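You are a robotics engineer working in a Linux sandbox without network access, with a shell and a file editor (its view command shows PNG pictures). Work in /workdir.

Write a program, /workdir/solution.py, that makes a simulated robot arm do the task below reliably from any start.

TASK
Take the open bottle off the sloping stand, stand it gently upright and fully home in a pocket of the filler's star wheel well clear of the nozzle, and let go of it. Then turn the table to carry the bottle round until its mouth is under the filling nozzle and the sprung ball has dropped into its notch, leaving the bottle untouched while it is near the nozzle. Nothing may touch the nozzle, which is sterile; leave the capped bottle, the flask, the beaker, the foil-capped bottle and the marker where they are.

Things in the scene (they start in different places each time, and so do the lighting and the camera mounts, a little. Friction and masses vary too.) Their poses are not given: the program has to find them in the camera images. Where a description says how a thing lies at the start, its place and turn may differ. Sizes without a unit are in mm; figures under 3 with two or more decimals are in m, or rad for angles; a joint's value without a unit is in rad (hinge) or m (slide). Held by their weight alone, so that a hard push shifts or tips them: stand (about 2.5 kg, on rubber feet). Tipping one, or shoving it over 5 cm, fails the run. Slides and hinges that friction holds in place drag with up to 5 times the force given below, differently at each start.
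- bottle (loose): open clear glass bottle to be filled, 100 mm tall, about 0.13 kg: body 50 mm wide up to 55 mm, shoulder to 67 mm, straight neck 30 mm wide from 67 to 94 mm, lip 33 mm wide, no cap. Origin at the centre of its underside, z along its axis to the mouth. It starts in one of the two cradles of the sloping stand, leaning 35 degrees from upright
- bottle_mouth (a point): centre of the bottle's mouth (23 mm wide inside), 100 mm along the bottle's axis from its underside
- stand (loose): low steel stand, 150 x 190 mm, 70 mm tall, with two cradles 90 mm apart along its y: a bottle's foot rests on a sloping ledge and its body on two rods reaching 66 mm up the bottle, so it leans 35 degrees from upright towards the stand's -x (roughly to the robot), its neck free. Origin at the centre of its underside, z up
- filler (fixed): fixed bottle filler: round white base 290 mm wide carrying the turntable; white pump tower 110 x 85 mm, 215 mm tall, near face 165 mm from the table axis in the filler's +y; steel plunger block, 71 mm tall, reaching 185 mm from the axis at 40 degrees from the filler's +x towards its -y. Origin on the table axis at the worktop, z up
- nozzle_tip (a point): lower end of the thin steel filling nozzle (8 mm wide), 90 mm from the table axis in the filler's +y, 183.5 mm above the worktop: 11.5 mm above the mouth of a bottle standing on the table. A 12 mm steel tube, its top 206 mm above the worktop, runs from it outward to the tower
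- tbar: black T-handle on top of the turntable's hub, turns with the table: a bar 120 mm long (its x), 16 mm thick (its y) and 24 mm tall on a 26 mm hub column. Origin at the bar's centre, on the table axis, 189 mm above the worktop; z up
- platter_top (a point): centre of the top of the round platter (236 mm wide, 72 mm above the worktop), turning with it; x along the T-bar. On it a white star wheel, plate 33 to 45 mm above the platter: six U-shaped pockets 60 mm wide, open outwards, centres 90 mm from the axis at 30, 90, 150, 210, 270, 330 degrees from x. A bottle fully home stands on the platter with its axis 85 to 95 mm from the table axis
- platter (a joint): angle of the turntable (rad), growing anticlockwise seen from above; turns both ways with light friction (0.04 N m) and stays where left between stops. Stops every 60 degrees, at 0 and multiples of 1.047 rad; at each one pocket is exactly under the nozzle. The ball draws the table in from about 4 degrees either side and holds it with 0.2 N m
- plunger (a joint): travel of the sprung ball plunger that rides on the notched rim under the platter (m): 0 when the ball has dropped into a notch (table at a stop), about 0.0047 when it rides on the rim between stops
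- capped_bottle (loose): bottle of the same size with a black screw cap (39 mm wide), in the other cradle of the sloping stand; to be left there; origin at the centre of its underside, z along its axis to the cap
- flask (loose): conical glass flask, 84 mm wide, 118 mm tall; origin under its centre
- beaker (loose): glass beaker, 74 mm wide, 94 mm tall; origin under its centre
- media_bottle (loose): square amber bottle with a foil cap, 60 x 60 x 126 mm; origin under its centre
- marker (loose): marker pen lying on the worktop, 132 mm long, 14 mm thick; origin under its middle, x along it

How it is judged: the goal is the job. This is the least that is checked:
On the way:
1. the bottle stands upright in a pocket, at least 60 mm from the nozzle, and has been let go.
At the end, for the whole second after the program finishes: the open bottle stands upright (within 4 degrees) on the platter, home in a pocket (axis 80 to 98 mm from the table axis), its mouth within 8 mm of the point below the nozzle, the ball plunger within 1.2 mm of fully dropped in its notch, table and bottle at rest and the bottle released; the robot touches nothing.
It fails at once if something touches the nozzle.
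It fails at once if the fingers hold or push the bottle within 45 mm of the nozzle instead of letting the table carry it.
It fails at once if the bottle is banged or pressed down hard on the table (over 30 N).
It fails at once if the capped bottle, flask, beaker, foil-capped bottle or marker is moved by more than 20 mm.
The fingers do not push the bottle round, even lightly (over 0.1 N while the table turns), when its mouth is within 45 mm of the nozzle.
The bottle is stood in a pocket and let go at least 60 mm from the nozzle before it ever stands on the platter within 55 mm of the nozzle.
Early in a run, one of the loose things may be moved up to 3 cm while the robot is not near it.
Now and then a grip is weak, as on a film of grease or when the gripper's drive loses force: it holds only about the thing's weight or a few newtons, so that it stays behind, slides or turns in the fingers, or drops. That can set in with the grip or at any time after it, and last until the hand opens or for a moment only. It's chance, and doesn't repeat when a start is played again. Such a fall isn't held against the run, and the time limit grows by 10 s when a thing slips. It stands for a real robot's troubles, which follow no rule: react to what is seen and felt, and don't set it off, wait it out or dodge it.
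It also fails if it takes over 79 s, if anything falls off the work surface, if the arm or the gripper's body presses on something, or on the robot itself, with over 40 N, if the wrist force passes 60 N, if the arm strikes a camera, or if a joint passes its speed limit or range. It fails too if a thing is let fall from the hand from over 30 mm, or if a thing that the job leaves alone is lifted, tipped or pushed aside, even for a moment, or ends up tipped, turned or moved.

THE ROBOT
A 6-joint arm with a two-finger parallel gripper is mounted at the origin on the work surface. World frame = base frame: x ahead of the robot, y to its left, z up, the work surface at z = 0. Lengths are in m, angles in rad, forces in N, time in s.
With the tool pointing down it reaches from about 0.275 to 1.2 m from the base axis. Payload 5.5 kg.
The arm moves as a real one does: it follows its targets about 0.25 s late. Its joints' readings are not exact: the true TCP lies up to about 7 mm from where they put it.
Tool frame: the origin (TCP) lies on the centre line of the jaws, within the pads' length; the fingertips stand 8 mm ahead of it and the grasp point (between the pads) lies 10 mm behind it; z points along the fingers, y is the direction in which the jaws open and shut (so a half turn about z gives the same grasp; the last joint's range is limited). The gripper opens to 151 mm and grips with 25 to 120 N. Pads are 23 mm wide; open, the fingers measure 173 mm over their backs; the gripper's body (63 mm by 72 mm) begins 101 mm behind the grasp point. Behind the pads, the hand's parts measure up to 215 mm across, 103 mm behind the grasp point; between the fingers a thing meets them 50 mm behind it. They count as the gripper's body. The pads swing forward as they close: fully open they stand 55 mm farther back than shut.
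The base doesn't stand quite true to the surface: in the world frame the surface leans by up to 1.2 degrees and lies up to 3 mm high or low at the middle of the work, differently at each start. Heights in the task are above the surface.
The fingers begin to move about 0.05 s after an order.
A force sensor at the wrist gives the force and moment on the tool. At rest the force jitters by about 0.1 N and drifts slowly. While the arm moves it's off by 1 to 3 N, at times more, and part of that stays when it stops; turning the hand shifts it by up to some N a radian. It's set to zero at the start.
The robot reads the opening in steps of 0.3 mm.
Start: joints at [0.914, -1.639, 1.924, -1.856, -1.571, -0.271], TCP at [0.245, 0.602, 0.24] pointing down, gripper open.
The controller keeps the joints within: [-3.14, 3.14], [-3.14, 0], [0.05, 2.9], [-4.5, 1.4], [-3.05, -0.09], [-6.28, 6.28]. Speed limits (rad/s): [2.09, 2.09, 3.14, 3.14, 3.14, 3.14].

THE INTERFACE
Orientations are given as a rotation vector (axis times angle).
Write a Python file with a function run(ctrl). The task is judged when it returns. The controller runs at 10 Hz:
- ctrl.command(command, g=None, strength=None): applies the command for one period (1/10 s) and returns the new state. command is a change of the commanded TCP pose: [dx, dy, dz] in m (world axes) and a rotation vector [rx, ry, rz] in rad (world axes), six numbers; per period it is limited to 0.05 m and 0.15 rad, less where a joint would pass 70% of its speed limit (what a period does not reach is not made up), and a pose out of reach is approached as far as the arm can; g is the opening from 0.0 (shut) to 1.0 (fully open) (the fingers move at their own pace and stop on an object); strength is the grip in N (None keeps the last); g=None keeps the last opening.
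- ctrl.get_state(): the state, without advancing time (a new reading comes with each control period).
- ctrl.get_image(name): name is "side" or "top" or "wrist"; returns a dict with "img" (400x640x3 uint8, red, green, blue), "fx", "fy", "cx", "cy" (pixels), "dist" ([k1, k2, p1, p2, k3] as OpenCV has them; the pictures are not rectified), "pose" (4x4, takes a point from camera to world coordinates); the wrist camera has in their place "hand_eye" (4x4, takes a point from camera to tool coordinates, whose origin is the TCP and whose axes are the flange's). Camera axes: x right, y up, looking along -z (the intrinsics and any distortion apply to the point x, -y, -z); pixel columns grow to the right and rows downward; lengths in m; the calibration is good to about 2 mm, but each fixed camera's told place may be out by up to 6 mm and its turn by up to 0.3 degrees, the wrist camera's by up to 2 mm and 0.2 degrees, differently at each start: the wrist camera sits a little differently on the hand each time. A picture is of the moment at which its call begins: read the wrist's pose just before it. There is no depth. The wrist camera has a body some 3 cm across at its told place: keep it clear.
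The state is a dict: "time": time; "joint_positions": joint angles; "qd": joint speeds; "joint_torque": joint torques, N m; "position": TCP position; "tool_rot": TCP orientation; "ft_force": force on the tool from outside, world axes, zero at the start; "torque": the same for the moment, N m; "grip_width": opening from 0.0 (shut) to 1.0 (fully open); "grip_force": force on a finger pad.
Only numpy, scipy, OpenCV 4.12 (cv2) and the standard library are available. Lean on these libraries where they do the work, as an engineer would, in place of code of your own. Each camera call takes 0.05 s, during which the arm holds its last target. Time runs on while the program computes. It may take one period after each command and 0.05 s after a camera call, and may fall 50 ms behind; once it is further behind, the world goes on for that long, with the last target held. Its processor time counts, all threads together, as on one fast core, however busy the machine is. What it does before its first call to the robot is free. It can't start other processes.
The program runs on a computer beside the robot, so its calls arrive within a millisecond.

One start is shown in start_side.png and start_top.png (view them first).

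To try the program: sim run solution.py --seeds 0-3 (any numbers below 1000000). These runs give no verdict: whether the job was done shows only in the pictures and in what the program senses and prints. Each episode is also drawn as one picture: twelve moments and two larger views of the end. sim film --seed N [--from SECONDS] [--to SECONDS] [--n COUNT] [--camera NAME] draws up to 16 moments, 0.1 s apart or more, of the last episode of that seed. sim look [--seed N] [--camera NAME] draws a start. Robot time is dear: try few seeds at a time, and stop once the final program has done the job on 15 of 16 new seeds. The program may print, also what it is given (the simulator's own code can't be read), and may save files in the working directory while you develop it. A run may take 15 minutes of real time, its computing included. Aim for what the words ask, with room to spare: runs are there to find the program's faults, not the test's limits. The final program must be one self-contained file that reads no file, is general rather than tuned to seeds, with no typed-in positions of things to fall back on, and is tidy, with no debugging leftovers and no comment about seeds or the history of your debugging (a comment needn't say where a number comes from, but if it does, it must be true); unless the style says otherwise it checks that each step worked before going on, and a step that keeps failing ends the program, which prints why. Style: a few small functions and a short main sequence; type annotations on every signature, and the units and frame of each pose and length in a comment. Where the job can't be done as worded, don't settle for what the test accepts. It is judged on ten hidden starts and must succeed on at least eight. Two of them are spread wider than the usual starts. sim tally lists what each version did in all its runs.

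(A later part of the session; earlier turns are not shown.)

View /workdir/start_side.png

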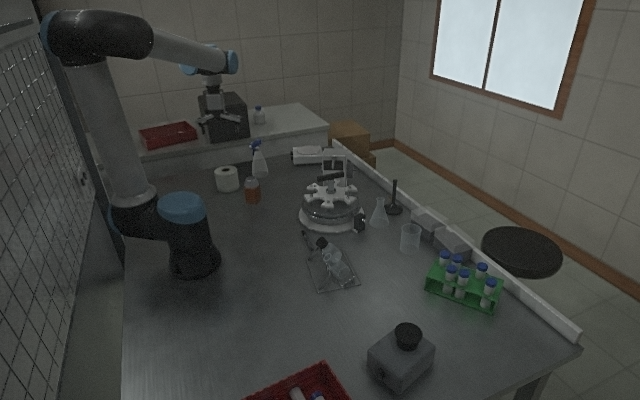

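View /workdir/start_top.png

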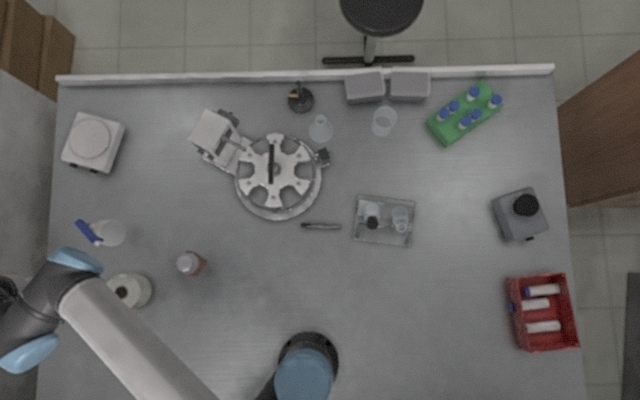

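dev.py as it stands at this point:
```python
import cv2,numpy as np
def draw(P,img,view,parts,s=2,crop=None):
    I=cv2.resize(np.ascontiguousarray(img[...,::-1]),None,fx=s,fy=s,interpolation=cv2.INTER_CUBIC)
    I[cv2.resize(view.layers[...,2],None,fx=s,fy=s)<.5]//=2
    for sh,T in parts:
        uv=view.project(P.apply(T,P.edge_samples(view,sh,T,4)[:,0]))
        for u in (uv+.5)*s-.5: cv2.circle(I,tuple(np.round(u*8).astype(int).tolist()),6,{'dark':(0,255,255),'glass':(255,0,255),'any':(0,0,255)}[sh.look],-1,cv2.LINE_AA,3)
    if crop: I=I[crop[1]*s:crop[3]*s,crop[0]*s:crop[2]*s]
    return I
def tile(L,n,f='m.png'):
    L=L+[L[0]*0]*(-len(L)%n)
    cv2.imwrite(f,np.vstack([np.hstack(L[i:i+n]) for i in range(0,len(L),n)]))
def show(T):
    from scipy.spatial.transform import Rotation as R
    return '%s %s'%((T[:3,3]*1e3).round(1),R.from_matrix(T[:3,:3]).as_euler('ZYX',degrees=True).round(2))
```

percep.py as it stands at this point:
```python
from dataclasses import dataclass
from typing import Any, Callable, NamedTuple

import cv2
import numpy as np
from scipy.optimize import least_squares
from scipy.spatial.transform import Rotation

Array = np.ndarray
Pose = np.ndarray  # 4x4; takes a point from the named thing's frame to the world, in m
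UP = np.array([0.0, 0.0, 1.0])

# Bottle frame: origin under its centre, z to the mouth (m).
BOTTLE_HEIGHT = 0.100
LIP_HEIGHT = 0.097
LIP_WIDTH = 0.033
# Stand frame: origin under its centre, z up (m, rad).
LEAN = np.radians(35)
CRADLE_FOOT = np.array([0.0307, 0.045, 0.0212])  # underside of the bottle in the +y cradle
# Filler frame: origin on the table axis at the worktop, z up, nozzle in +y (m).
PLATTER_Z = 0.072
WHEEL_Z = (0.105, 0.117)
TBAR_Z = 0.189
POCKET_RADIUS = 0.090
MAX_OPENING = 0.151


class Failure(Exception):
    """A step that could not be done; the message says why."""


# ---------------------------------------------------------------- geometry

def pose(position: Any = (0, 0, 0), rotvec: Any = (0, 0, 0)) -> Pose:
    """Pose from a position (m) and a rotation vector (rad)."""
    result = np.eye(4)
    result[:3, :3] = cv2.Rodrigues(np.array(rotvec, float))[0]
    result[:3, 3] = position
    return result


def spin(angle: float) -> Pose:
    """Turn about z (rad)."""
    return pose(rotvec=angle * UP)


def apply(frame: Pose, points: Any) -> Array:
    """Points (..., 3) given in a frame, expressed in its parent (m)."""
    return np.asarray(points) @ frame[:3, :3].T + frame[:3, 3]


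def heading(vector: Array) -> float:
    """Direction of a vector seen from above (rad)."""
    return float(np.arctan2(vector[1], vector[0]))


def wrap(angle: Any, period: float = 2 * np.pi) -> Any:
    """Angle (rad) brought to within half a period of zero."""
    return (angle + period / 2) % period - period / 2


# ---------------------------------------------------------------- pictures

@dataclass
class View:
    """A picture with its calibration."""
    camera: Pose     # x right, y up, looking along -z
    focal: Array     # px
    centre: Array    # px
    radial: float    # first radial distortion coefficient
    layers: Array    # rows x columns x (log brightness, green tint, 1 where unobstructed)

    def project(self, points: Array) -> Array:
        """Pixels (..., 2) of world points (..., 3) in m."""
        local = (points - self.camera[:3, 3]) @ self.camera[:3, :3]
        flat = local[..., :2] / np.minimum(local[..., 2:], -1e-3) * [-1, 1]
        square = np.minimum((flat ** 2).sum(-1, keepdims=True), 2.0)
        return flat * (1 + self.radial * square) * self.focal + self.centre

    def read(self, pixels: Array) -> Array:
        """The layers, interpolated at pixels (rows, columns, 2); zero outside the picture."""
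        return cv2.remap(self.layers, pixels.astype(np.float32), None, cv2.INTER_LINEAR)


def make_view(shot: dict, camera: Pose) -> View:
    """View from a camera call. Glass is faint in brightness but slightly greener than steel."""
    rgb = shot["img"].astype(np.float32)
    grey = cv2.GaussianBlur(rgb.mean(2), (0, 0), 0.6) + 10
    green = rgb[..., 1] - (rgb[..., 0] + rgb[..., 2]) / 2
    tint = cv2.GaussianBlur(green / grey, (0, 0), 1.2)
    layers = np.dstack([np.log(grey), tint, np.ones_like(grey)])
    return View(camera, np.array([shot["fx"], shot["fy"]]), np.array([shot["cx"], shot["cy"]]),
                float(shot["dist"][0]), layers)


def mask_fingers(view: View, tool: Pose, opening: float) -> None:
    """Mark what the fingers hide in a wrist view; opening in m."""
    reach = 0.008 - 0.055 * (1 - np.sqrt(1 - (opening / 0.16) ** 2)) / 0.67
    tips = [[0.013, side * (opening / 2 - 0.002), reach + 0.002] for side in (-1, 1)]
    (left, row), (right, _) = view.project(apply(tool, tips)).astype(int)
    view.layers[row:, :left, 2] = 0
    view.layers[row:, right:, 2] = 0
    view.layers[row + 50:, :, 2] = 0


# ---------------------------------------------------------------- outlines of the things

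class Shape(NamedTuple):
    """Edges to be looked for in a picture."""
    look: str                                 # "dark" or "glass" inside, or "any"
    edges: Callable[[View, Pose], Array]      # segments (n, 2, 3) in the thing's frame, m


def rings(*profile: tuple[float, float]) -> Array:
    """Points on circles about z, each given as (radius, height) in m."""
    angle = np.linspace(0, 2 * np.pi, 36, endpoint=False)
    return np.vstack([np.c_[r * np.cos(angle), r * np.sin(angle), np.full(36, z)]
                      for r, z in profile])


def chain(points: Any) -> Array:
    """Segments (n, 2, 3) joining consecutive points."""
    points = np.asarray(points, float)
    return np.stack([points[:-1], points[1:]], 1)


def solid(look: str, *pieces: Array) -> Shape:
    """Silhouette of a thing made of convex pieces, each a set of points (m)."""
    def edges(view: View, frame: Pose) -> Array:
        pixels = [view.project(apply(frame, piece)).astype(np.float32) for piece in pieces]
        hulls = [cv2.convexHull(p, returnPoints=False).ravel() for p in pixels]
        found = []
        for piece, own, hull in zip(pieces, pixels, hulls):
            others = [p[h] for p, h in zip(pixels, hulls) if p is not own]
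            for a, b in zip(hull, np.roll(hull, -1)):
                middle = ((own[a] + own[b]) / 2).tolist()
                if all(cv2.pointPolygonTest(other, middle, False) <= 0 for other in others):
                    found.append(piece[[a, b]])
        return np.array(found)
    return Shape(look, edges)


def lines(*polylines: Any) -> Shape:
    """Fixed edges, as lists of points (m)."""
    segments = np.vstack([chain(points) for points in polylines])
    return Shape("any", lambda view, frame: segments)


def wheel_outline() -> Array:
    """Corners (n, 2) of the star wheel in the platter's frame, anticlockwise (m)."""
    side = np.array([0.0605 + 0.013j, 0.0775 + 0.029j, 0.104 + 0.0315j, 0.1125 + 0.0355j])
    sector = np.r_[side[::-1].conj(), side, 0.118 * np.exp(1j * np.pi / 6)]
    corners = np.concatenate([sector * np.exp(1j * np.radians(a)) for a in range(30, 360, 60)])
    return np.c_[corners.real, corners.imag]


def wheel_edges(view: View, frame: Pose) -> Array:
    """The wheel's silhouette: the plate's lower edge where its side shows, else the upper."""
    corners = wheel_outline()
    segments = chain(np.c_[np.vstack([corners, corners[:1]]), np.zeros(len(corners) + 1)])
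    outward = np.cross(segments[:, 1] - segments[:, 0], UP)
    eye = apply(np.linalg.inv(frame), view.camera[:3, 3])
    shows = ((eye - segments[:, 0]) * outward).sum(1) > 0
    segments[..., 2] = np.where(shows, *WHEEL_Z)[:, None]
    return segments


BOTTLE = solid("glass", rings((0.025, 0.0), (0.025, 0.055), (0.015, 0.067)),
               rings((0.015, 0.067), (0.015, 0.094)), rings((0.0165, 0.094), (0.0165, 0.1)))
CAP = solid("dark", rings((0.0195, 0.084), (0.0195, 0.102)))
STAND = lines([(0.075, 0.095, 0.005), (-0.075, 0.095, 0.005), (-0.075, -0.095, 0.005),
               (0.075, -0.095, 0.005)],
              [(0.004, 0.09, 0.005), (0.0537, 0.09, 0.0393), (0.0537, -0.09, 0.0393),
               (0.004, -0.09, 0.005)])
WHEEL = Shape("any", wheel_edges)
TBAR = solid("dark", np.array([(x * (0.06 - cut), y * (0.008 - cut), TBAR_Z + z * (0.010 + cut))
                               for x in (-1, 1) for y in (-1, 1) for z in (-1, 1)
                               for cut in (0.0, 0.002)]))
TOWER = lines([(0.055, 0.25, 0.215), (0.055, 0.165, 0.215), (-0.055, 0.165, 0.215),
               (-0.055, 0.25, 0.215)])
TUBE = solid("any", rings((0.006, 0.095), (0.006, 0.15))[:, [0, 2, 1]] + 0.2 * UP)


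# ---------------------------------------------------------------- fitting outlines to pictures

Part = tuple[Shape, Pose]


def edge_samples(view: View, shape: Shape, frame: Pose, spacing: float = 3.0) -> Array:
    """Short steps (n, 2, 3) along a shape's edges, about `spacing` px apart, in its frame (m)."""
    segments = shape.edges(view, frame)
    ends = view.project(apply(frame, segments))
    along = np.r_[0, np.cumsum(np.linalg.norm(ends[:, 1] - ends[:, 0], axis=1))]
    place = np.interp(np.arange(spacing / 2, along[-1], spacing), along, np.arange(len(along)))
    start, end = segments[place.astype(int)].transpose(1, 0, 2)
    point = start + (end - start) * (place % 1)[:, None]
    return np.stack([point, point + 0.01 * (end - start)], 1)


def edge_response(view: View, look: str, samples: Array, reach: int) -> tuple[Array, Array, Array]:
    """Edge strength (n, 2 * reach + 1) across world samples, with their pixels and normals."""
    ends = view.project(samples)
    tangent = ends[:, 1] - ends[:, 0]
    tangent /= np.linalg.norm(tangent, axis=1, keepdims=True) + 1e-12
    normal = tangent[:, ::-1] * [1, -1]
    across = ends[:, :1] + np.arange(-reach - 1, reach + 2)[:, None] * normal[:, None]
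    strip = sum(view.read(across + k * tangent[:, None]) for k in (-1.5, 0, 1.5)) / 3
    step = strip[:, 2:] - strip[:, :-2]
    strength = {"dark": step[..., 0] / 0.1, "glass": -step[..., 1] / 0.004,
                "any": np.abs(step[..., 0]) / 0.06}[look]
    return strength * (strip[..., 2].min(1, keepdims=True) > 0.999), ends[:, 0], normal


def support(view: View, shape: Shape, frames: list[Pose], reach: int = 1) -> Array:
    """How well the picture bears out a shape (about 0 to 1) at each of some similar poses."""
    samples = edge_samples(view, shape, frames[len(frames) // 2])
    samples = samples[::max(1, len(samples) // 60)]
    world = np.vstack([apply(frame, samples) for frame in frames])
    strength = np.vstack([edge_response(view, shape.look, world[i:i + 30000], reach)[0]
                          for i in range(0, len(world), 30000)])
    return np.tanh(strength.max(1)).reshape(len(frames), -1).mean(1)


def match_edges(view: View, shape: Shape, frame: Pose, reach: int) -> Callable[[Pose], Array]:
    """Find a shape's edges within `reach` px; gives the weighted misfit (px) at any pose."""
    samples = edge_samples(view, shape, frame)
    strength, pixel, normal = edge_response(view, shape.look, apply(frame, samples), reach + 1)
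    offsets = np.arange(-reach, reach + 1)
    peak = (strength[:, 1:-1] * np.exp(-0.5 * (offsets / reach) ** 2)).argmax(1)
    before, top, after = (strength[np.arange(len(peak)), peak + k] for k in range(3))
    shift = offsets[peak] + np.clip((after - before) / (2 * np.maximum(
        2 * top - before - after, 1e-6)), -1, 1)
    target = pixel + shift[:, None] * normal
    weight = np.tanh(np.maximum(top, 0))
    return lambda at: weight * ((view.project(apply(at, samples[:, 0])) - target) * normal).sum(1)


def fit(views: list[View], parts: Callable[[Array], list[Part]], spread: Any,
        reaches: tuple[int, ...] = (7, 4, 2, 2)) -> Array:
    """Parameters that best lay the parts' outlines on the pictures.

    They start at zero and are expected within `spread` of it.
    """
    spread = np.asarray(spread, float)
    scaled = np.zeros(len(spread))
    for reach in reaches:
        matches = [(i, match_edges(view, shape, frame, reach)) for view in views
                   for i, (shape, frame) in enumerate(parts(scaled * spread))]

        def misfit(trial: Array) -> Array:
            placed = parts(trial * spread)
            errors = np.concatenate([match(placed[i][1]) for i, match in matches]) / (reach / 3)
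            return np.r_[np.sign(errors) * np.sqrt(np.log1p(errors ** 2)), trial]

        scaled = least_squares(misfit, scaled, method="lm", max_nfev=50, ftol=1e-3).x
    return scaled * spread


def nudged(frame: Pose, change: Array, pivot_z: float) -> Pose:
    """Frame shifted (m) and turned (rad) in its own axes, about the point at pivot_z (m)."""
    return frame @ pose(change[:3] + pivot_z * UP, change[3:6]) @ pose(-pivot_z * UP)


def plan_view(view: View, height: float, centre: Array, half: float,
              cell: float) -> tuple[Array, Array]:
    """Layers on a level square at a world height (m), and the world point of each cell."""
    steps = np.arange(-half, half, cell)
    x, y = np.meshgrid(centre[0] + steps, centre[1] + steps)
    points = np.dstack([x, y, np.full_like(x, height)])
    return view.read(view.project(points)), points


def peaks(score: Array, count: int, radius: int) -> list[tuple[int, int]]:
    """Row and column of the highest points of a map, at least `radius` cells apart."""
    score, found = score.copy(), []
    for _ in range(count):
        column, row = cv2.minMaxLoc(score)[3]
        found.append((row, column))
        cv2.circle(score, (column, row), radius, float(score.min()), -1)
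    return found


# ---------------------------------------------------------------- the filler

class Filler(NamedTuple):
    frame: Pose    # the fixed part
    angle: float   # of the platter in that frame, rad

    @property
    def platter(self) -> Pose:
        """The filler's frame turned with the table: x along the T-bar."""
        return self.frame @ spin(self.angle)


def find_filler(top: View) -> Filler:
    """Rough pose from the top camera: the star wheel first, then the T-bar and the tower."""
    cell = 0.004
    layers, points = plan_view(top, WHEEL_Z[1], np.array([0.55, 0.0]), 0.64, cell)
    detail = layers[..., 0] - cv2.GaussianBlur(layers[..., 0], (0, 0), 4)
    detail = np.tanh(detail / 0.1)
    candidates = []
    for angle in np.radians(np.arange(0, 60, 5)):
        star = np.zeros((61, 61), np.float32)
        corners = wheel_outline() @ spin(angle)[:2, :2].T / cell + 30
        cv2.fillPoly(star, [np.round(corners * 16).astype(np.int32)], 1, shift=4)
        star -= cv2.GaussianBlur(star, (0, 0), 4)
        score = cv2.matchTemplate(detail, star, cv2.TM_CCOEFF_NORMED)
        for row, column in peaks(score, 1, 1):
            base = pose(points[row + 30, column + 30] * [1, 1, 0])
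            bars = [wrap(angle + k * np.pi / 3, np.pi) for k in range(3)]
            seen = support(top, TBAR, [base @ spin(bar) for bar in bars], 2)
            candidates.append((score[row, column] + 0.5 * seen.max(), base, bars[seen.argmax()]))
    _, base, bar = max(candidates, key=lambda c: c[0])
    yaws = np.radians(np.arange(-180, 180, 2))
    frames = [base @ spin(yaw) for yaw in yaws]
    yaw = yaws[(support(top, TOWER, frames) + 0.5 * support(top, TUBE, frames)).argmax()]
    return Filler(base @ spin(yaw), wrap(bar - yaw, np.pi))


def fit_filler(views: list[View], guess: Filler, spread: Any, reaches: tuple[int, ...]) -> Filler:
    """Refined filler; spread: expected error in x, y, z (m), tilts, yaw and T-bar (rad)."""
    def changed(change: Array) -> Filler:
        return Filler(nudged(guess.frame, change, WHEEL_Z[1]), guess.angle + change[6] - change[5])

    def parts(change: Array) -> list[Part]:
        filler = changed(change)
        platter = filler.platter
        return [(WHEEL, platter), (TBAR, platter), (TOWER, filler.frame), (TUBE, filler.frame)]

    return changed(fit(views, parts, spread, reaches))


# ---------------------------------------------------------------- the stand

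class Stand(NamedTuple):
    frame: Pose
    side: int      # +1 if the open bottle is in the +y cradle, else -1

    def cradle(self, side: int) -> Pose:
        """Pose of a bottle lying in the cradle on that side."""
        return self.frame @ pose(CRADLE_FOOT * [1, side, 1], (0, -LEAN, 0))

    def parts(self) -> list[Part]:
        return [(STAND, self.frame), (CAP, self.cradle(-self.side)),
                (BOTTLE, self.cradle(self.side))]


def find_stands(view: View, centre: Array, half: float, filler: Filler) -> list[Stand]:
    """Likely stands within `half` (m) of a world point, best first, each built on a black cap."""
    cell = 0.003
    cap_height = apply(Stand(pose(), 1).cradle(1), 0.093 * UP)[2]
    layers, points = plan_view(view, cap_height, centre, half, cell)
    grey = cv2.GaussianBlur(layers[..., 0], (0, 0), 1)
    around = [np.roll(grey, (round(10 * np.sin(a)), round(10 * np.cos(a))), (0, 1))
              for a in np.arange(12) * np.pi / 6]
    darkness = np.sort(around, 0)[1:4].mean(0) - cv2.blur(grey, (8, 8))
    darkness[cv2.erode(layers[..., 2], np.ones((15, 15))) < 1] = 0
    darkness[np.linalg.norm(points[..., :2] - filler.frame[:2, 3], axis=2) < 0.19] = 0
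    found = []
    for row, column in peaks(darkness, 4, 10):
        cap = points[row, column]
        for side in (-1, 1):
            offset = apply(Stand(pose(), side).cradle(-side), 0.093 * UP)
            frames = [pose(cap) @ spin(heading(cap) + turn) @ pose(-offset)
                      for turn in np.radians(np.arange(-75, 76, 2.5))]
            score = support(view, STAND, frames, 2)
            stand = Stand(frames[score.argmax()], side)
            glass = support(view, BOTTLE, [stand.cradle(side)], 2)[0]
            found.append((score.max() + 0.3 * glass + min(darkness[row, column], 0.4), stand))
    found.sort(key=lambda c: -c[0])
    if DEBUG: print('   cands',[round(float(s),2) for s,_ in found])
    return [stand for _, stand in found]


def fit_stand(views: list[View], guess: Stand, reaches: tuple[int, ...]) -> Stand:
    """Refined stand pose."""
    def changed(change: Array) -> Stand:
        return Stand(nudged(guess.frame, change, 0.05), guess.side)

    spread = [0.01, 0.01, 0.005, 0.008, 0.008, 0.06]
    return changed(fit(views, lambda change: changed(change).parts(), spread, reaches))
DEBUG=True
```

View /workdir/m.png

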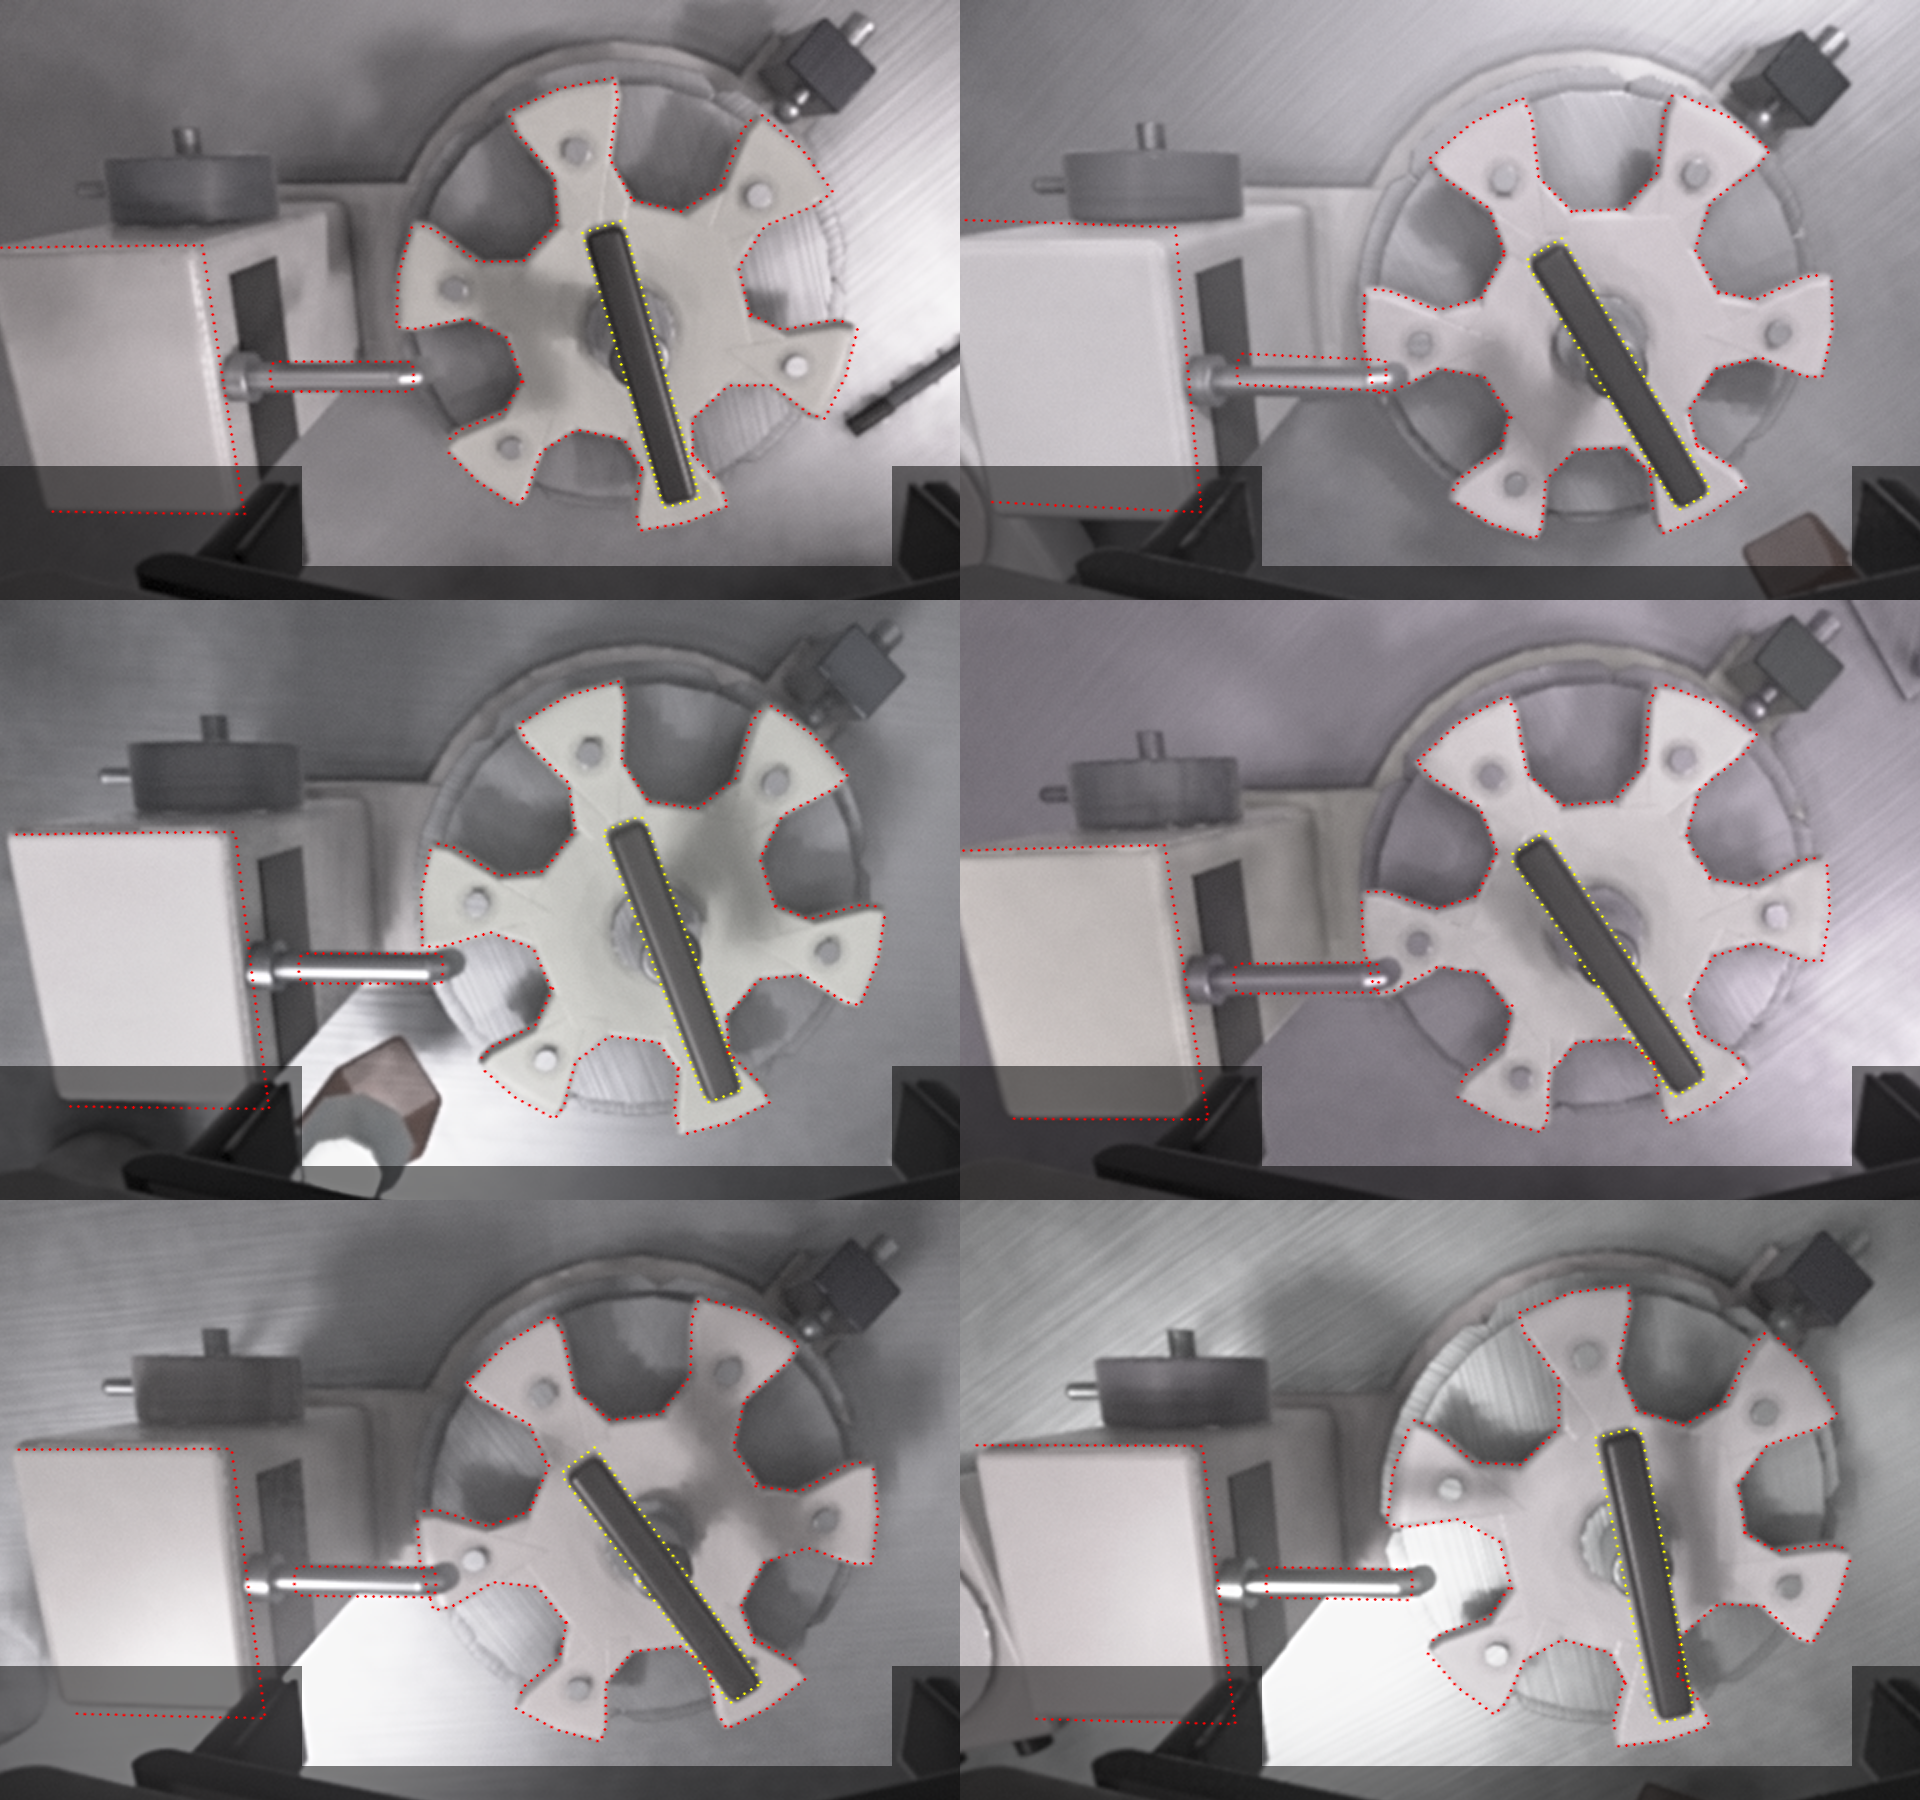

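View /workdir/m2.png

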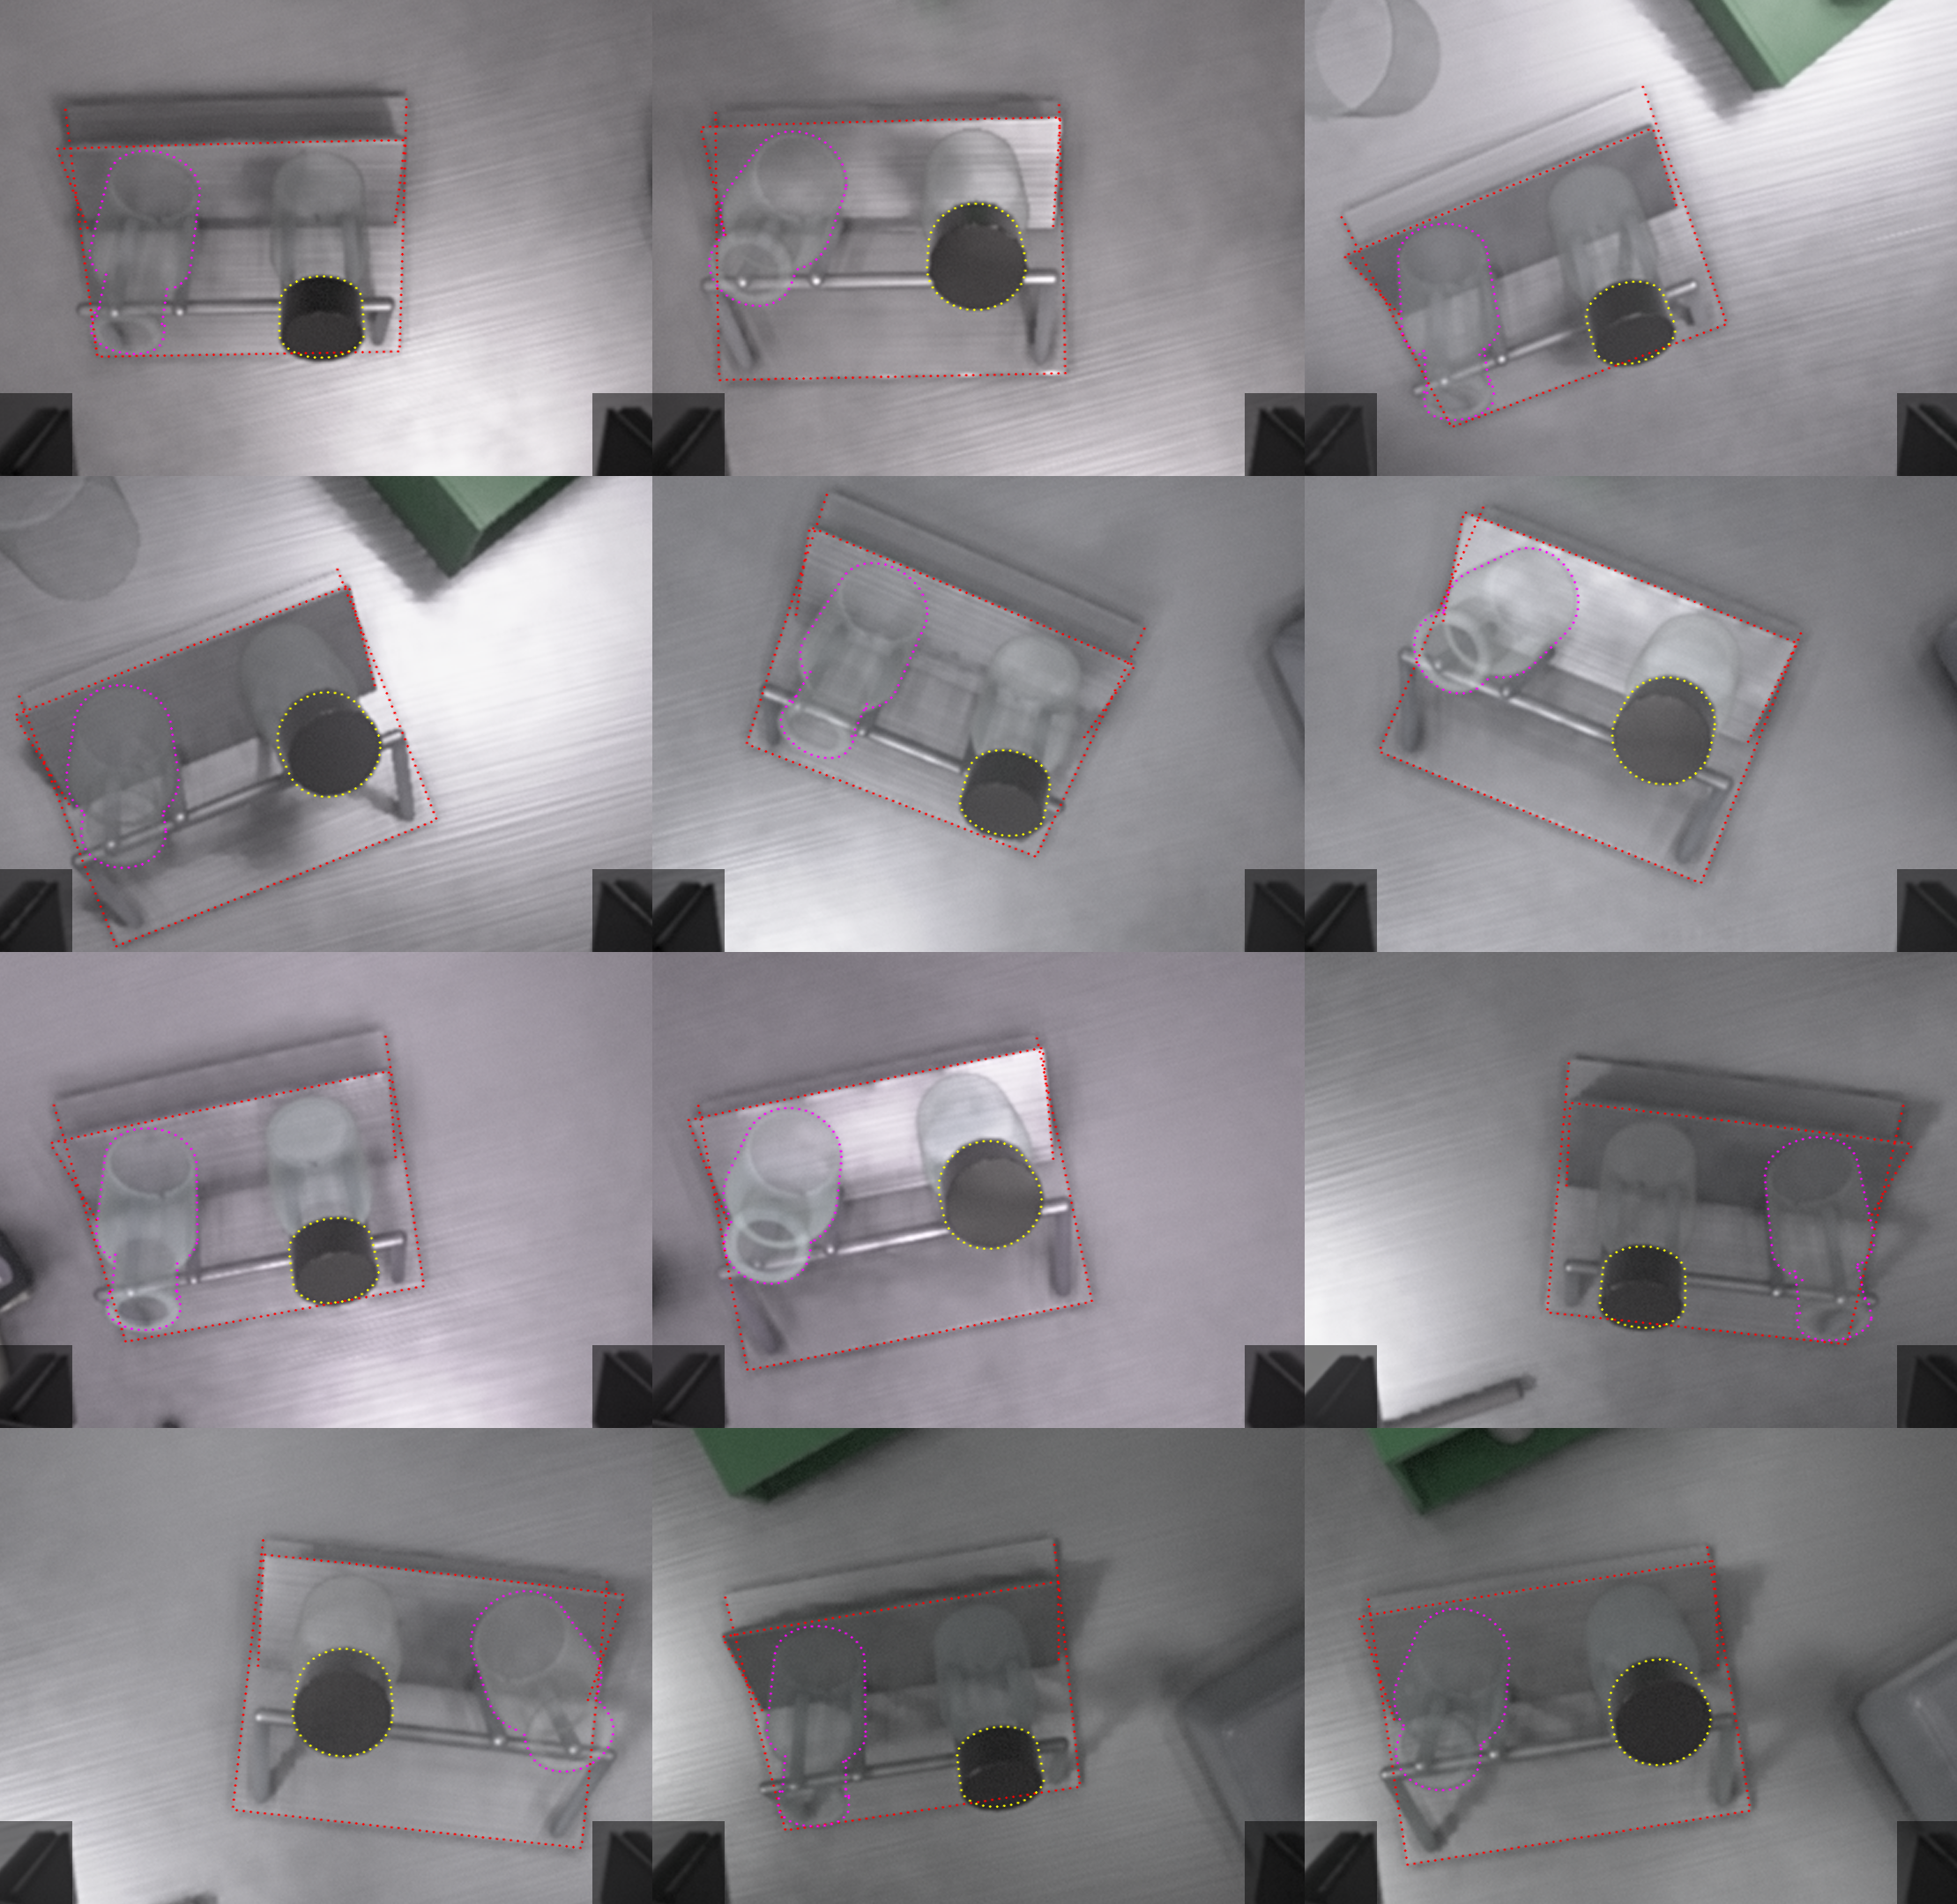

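```bash
cd /workdir; cat > t.py <<'E'
import percep as P,pickle,glob,time,re
from dev import *
P.DEBUG=False
L=[]
fs=sorted(glob.glob('d/s_*'))
for f in [fs[0],fs[2],fs[3]]:
    d=pickle.load(open(f,'rb'));c=d['top'];v=P.make_view(c,c['pose']);F=P.find_filler(v)
    for k in (0,1):
        c=d['shots'][k];w=P.make_view(c,c['pose']);P.mask_fingers(w,c['pose']@np.linalg.inv(c['hand_eye']),.151)
        F=P.fit_filler([w],F,[.01,.01,.005,.012,.012,.05,.05],(12,7,4,2,2))
        def plane(T,f):
            a,b=np.meshgrid(np.arange(600)*.0002,np.arange(600)*.0002)
            I=cv2.remap(c['img'],w.project(P.apply(T,np.dstack(f(a,b)))).astype(np.float32),None,cv2.INTER_CUBIC)
            I=cv2.convertScaleAbs(I,alpha=1.4);I[::50,::4]=(0,0,255);I[::4,::50]=(0,0,255);return I
        L.append(plane(F.frame@P.spin(np.radians(-40)),lambda a,b:(.09+a,.06-b,.071+0*a)))
        if k==0:L.append(plane(F.frame,lambda a,b:(a-.06,.165+0*a,.22-b)))
tile(L,3)
E
python3 t.py
```

View /workdir/m.png

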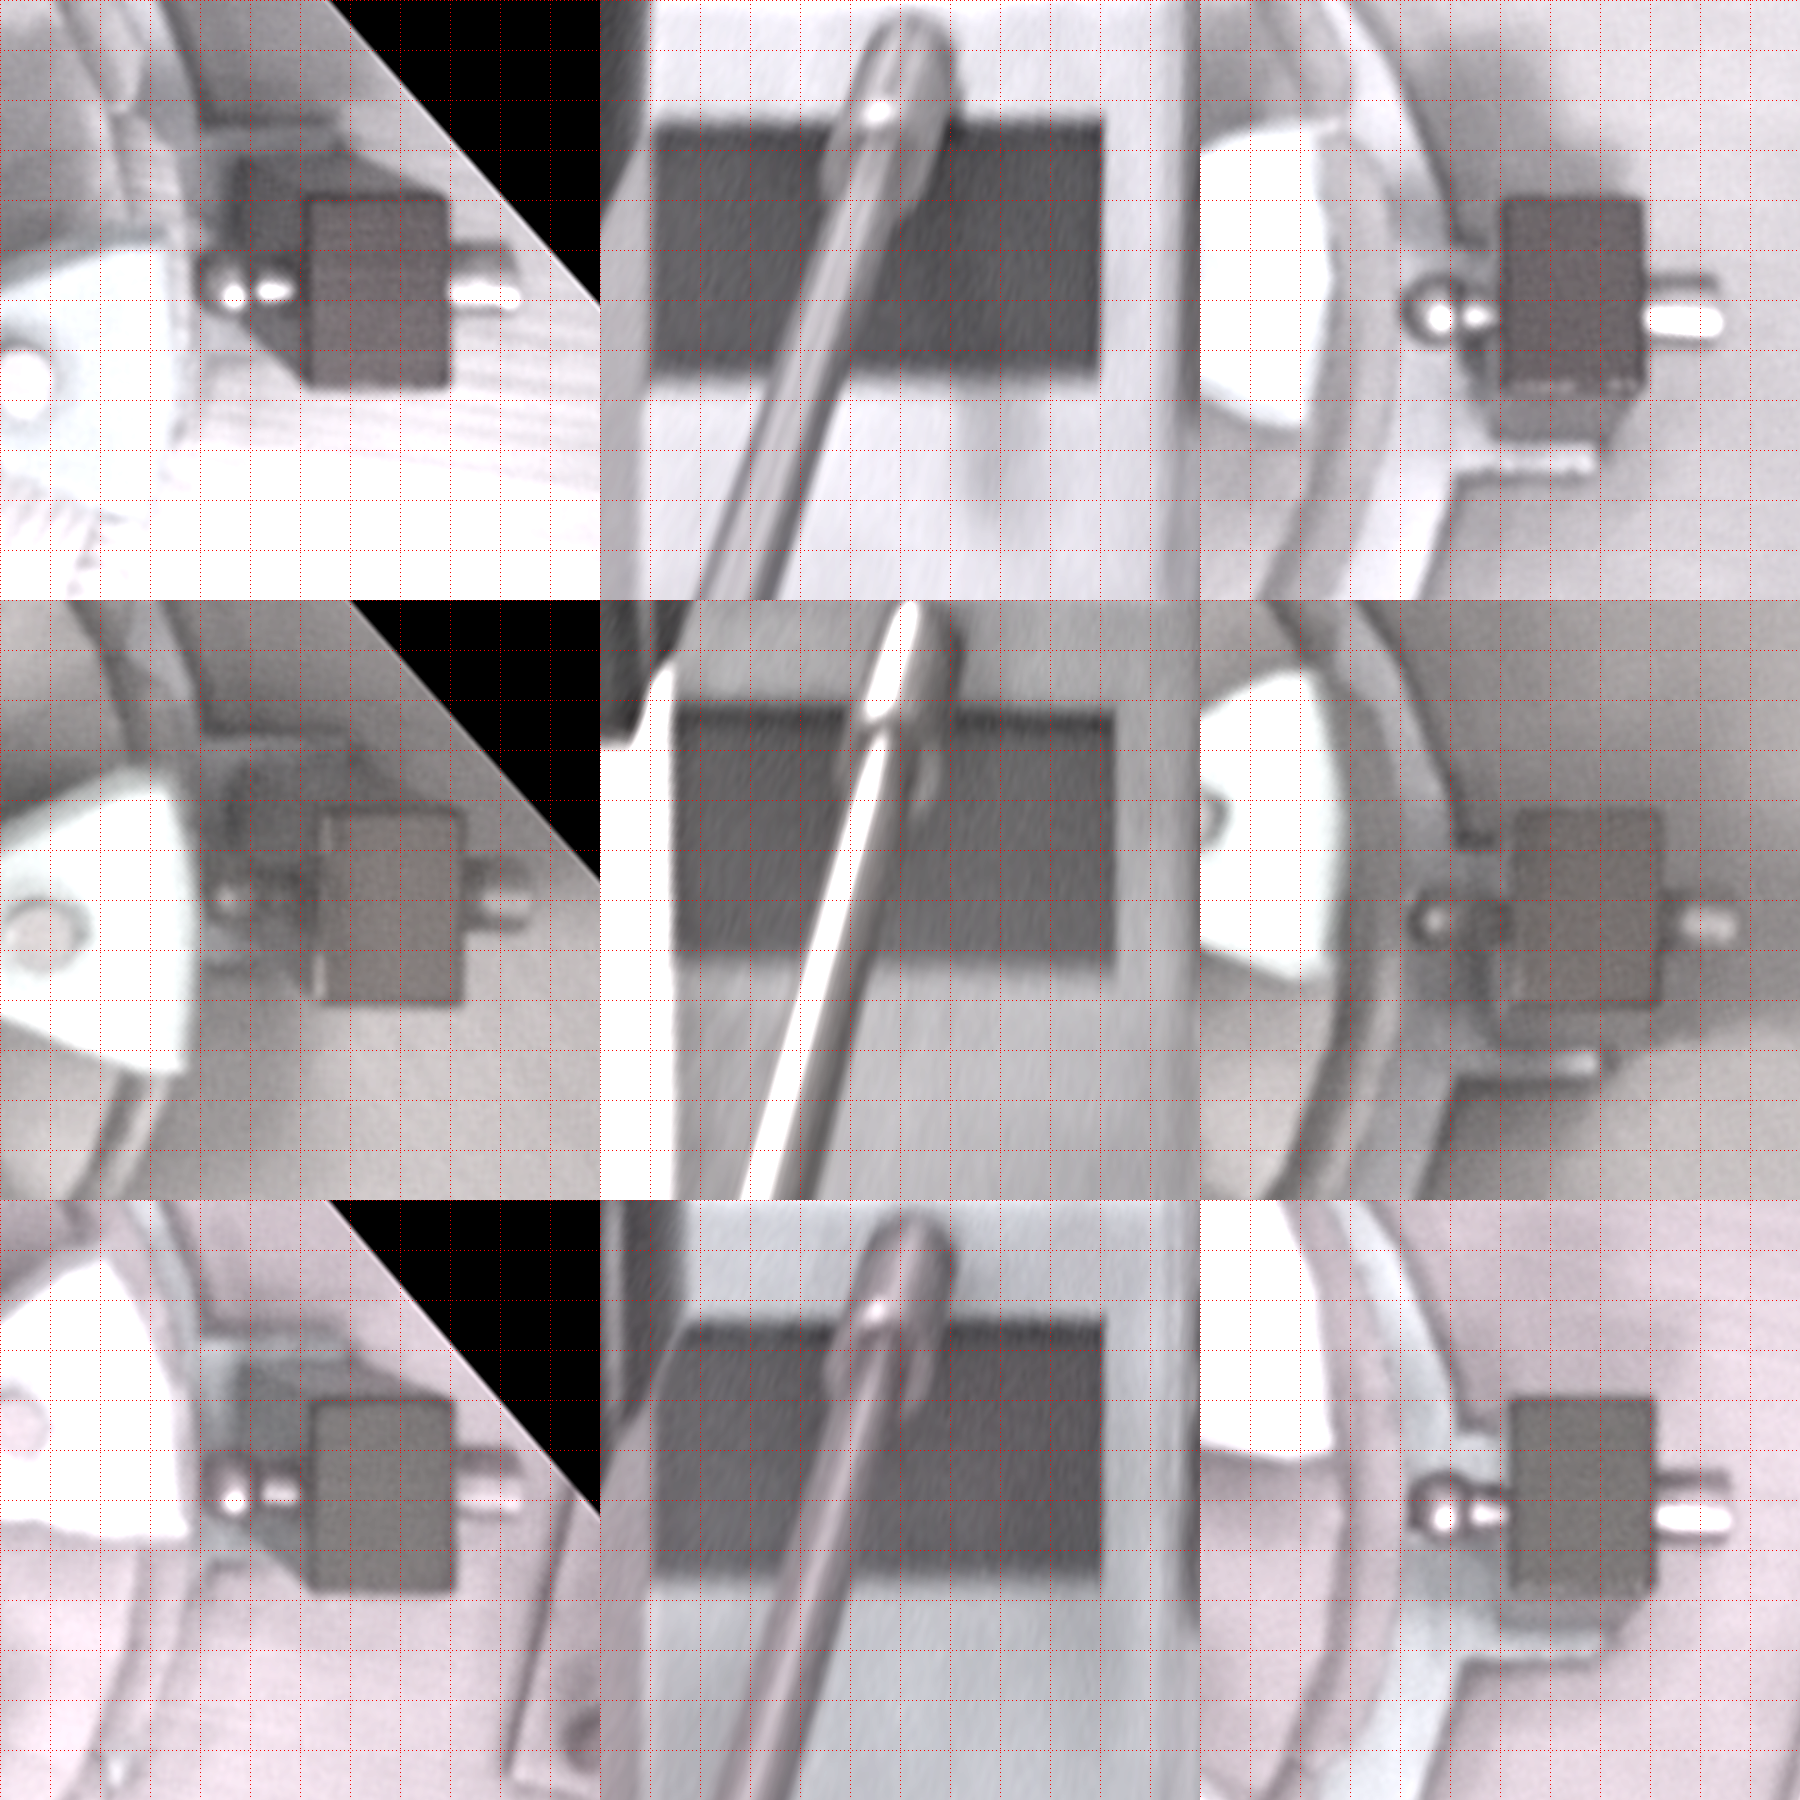

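```bash
cd /workdir; python3 - <<'E'
s=open('percep.py').read()
s=s.replace('''TUBE = solid("any", rings((0.006, 0.095), (0.006, 0.15))[:, [0, 2, 1]] + 0.2 * UP)
''','''PANEL = solid("dark", box((-0.045, 0.045), (0.163, 0.165), (0.145, 0.195)))
BLOCK = solid("dark", apply(spin(np.radians(-40)),
                            box((0.152, 0.181), (-0.02, 0.02), (0.02, 0.071))))
''')
s=s.replace('''def chain(''','''def box(*spans: tuple[float, float]) -> Array:
    """Corners of a box given by its spans in x, y and z (m)."""
    return np.array([(x, y, z) for x in spans[0] for y in spans[1] for z in spans[2]])


def chain(''')
s=s.replace("support(top, TOWER, frames) + 0.5 * support(top, TUBE, frames)","sum(support(top, shape, frames) for shape in (TOWER, PANEL, BLOCK))")
s=s.replace("(TOWER, filler.frame), (TUBE, filler.frame)","(PANEL, filler.frame), (BLOCK, filler.frame)")
open('percep.py','w').write(s)
E
cat > calib.py <<'E'
import percep as P,pickle,glob,time,re
from dev import *
from scipy.optimize import least_squares
P.DEBUG=False
np.set_printoptions(suppress=True,precision=2,linewidth=200)
def aff(c,shift,scale,R=np.eye(4)):
    A=np.diag([*(1+np.array(scale)),1.]);A[:3,3]=np.array(c)*(-np.array(scale))+shift;return R@A@np.linalg.inv(R)
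D=[]
for f in sorted(glob.glob('d/s_*')):
    d=pickle.load(open(f,'rb'));c=d['top'];v=P.make_view(c,c['pose']);F=P.find_filler(v)
    V=[]
    for c in d['shots']:
        w=P.make_view(c,c['pose']);P.mask_fingers(w,c['pose']@np.linalg.inv(c['hand_eye']),.151);V.append(w)
    F=P.fit_filler(V[:1],F,[.01,.01,.005,.012,.012,.05,.05],(12,7,4,2,2))
    F2=P.fit_filler(V[1:2],F,[.01,.01,.005,.012,.012,.05,.05],(7,4,2,2))
    S=P.fit_stand(V[2:],P.find_stands(V[2],d['cap'],.12,F)[0],(7,4,2,2))
    print(show(F.frame),show(F2.frame),np.degrees([F.angle,F2.angle]))
    D.append((V,F,S))
def solve(parts,ng,nl,vs,sl):
    x=np.zeros(ng+nl*len(D))
    for reach in (4,3,2,2):
        M=[[(j,i,P.match_edges(D[k][0][vi],sh,T,reach)) for j,vi in enumerate(vs) for i,(sh,T) in enumerate(parts(k,j,x[:ng],x[ng+k*nl:][:nl]))] for k in range(len(D))]
        def res(x):
            o=[]
            for k in range(len(D)):
                pp=[parts(k,j,x[:ng],x[ng+k*nl:][:nl]) for j in range(len(vs))]
                o+=[m(pp[j][i][1])/.5 for j,i,m in M[k]]
            e=np.concatenate(o);return np.r_[np.sign(e)*np.sqrt(np.log1p(e*e)),x[:ng]/5,(x[ng:].reshape(-1,nl)/sl).ravel()]
        r=least_squares(res,x,method='lm',max_nfev=2000,ftol=1e-4);x=r.x
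    print('geo',x[:ng]);print('sd ',np.sqrt(np.diag(np.linalg.inv(r.jac.T@r.jac)))[:ng]);print(x[ng:].reshape(-1,nl));return x
def fp(k,j,g,l):
    F=D[k][1];g=g*1e-3;l=l*1e-3
    fr=P.pose(l[7:10]*j)@P.nudged(F.frame,l,.117);pl=fr@P.spin(F.angle+l[6])
    return [(P.WHEEL,pl@aff((0,0,0),(0,0,0),(g[12]/.118,g[12]/.118,0))),(P.TBAR,pl@aff((0,0,.189),(0,0,g[0]),g[1:4]/[.06,.008,.012])),
      (P.PANEL,fr@aff((0,.164,.17),g[4:7],(g[7]/.045,0,g[8]/.025))),(P.BLOCK,fr@aff((.1665,0,.071),(g[9],0,0),(g[10]/.0145,g[11]/.02,0),P.spin(np.radians(-40))))]
print('tbar dz,hx,hy,hz | panel dx,dy,dz,hw,hh | block dr,hr,hw | wheel r')
solve(fp,13,10,[0,1],[5,5,5,10,10,20,20,2,2,.5])
def sp(k,j,g,l):
    S=D[k][2];g=g*1e-3;l=l*1e-3
    S=P.Stand(P.nudged(S.frame,l,.05),S.side)
    sh=P.pose((g[0],0,g[1]),(0,g[2]*10,0))
    return [(base,S.frame@aff((0,0,0),(0,0,0),(g[10]/.075,g[11]/.095,0))),(ledge,S.frame@aff((0,0,0),(g[3],0,g[4]),(0,g[5]/.09,0))),(P.CAP,S.cradle(-S.side)@sh@aff((0,0,.093),(0,0,g[6]),(g[7]/.0195,g[7]/.0195,g[8]/.009))),(P.BOTTLE,S.cradle(S.side)@sh@aff((0,0,0),(0,0,0),(g[9]/.025,g[9]/.025,0)))]
base=P.lines([(0.075, 0.095, 0.005), (-0.075, 0.095, 0.005), (-0.075, -0.095, 0.005),(0.075, -0.095, 0.005)])
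ledge=P.lines([(0.004, 0.09, 0.005), (0.0537, 0.09, 0.0393), (0.0537, -0.09, 0.0393),(0.004, -0.09, 0.005)])
print('bottle dx,dz,pitch(10mrad) | ledge dx,dz,hw | cap dz,r,hh | bottle r | base hx hy')
solve(sp,12,6,[2,3],[5,5,5,10,10,20])
E
python3 calib.py
```

```text
[449.1  65.   -5.3] [-41.51  -1.37   0.26] [449.3  66.2  -5.3] [-41.88  -1.04  -1.62] [16.91 17.09]
[543.3 286.2   3.4] [-40.89  -0.3    1.49] [544.6 285.3   3.6] [-41.24   0.06   0.67] [32.69 32.9 ]
[504.9 212.2   0.3] [ 3.01 -0.54  0.88] [505.2 211.9  -2. ] [ 3.04  0.52 -0.34] [23.26 22.93]
[505.4 119.4   0.1] [-38.95  -0.43   0.13] [504.4 119.6   0. ] [-39.17   0.16  -0.81] [33.49 34.06]
[606.8 158.1  -2.3] [-5.44 -0.91  0.78] [604.1 155.4  -4.5] [-5.44 -0.3  -1.47] [38.22 38.43]
[571.3 279.3   2.5] [-30.42  -0.49   0.48] [568.2 280.1  -0.4] [-30.68   0.26  -1.76] [14.16 14.51]
tbar dz,hx,hy,hz | panel dx,dy,dz,hw,hh | block dr,hr,hw | wheel r
geo [ 1.05 -2.37 -0.8  -1.39 -3.93 -1.68 -3.46 -1.74 -2.08 -3.03 -0.83 -0.6  -3.1 ]
sd  [0.25 0.18 0.03 0.09 0.57 0.91 2.01 0.32 0.19 0.46 0.07 0.07 0.34]
[[  2.25   0.69   8.63  -3.89   7.7   -2.22   0.96  -0.91   0.84   0.47]
 [  2.1    1.19   8.64  -4.1    4.69  -2.31   0.89  -0.8   -3.14   0.76]
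 [  2.37   0.93   7.31 -12.19  18.82   0.8   -4.9    1.25  -2.27   0.17]
 [  2.23   0.75   8.33  -8.88   8.4   -1.15   6.63  -2.26  -1.76   0.51]
 [  2.39   0.89   7.22 -21.14  15.29   2.2   -2.48  -1.8   -2.52   0.32]
 [  2.36   0.72   7.78  -6.22  12.34  -0.93  -0.35  -3.09   0.44  -0.29]]
bottle dx,dz,pitch(10mrad) | ledge dx,dz,hw | cap dz,r,hh | bottle r | base hx hy
geo [ 1.99  4.63  0.55  0.76 -0.06  0.52 -0.9  -0.71  1.42  0.06 -0.13  0.01]
sd  [1.38 0.98 0.22 1.67 0.29 0.05 0.1  0.03 0.06 0.03 1.67 0.05]
[[-0.13 -0.35 -2.39 -0.16  5.5  -0.3 ]
 [ 0.22 -0.21 -2.65  1.21  7.48  0.17]
 [-0.21 -0.01 -1.78 -0.3   3.51  0.05]
 [-0.06 -0.38 -2.36 -1.5   5.67 -1.59]
 [-0.05  0.13 -2.2  -5.1   3.86 -1.48]
 [ 0.03  0.1  -1.61 -0.38  4.91 -0.32]]
```

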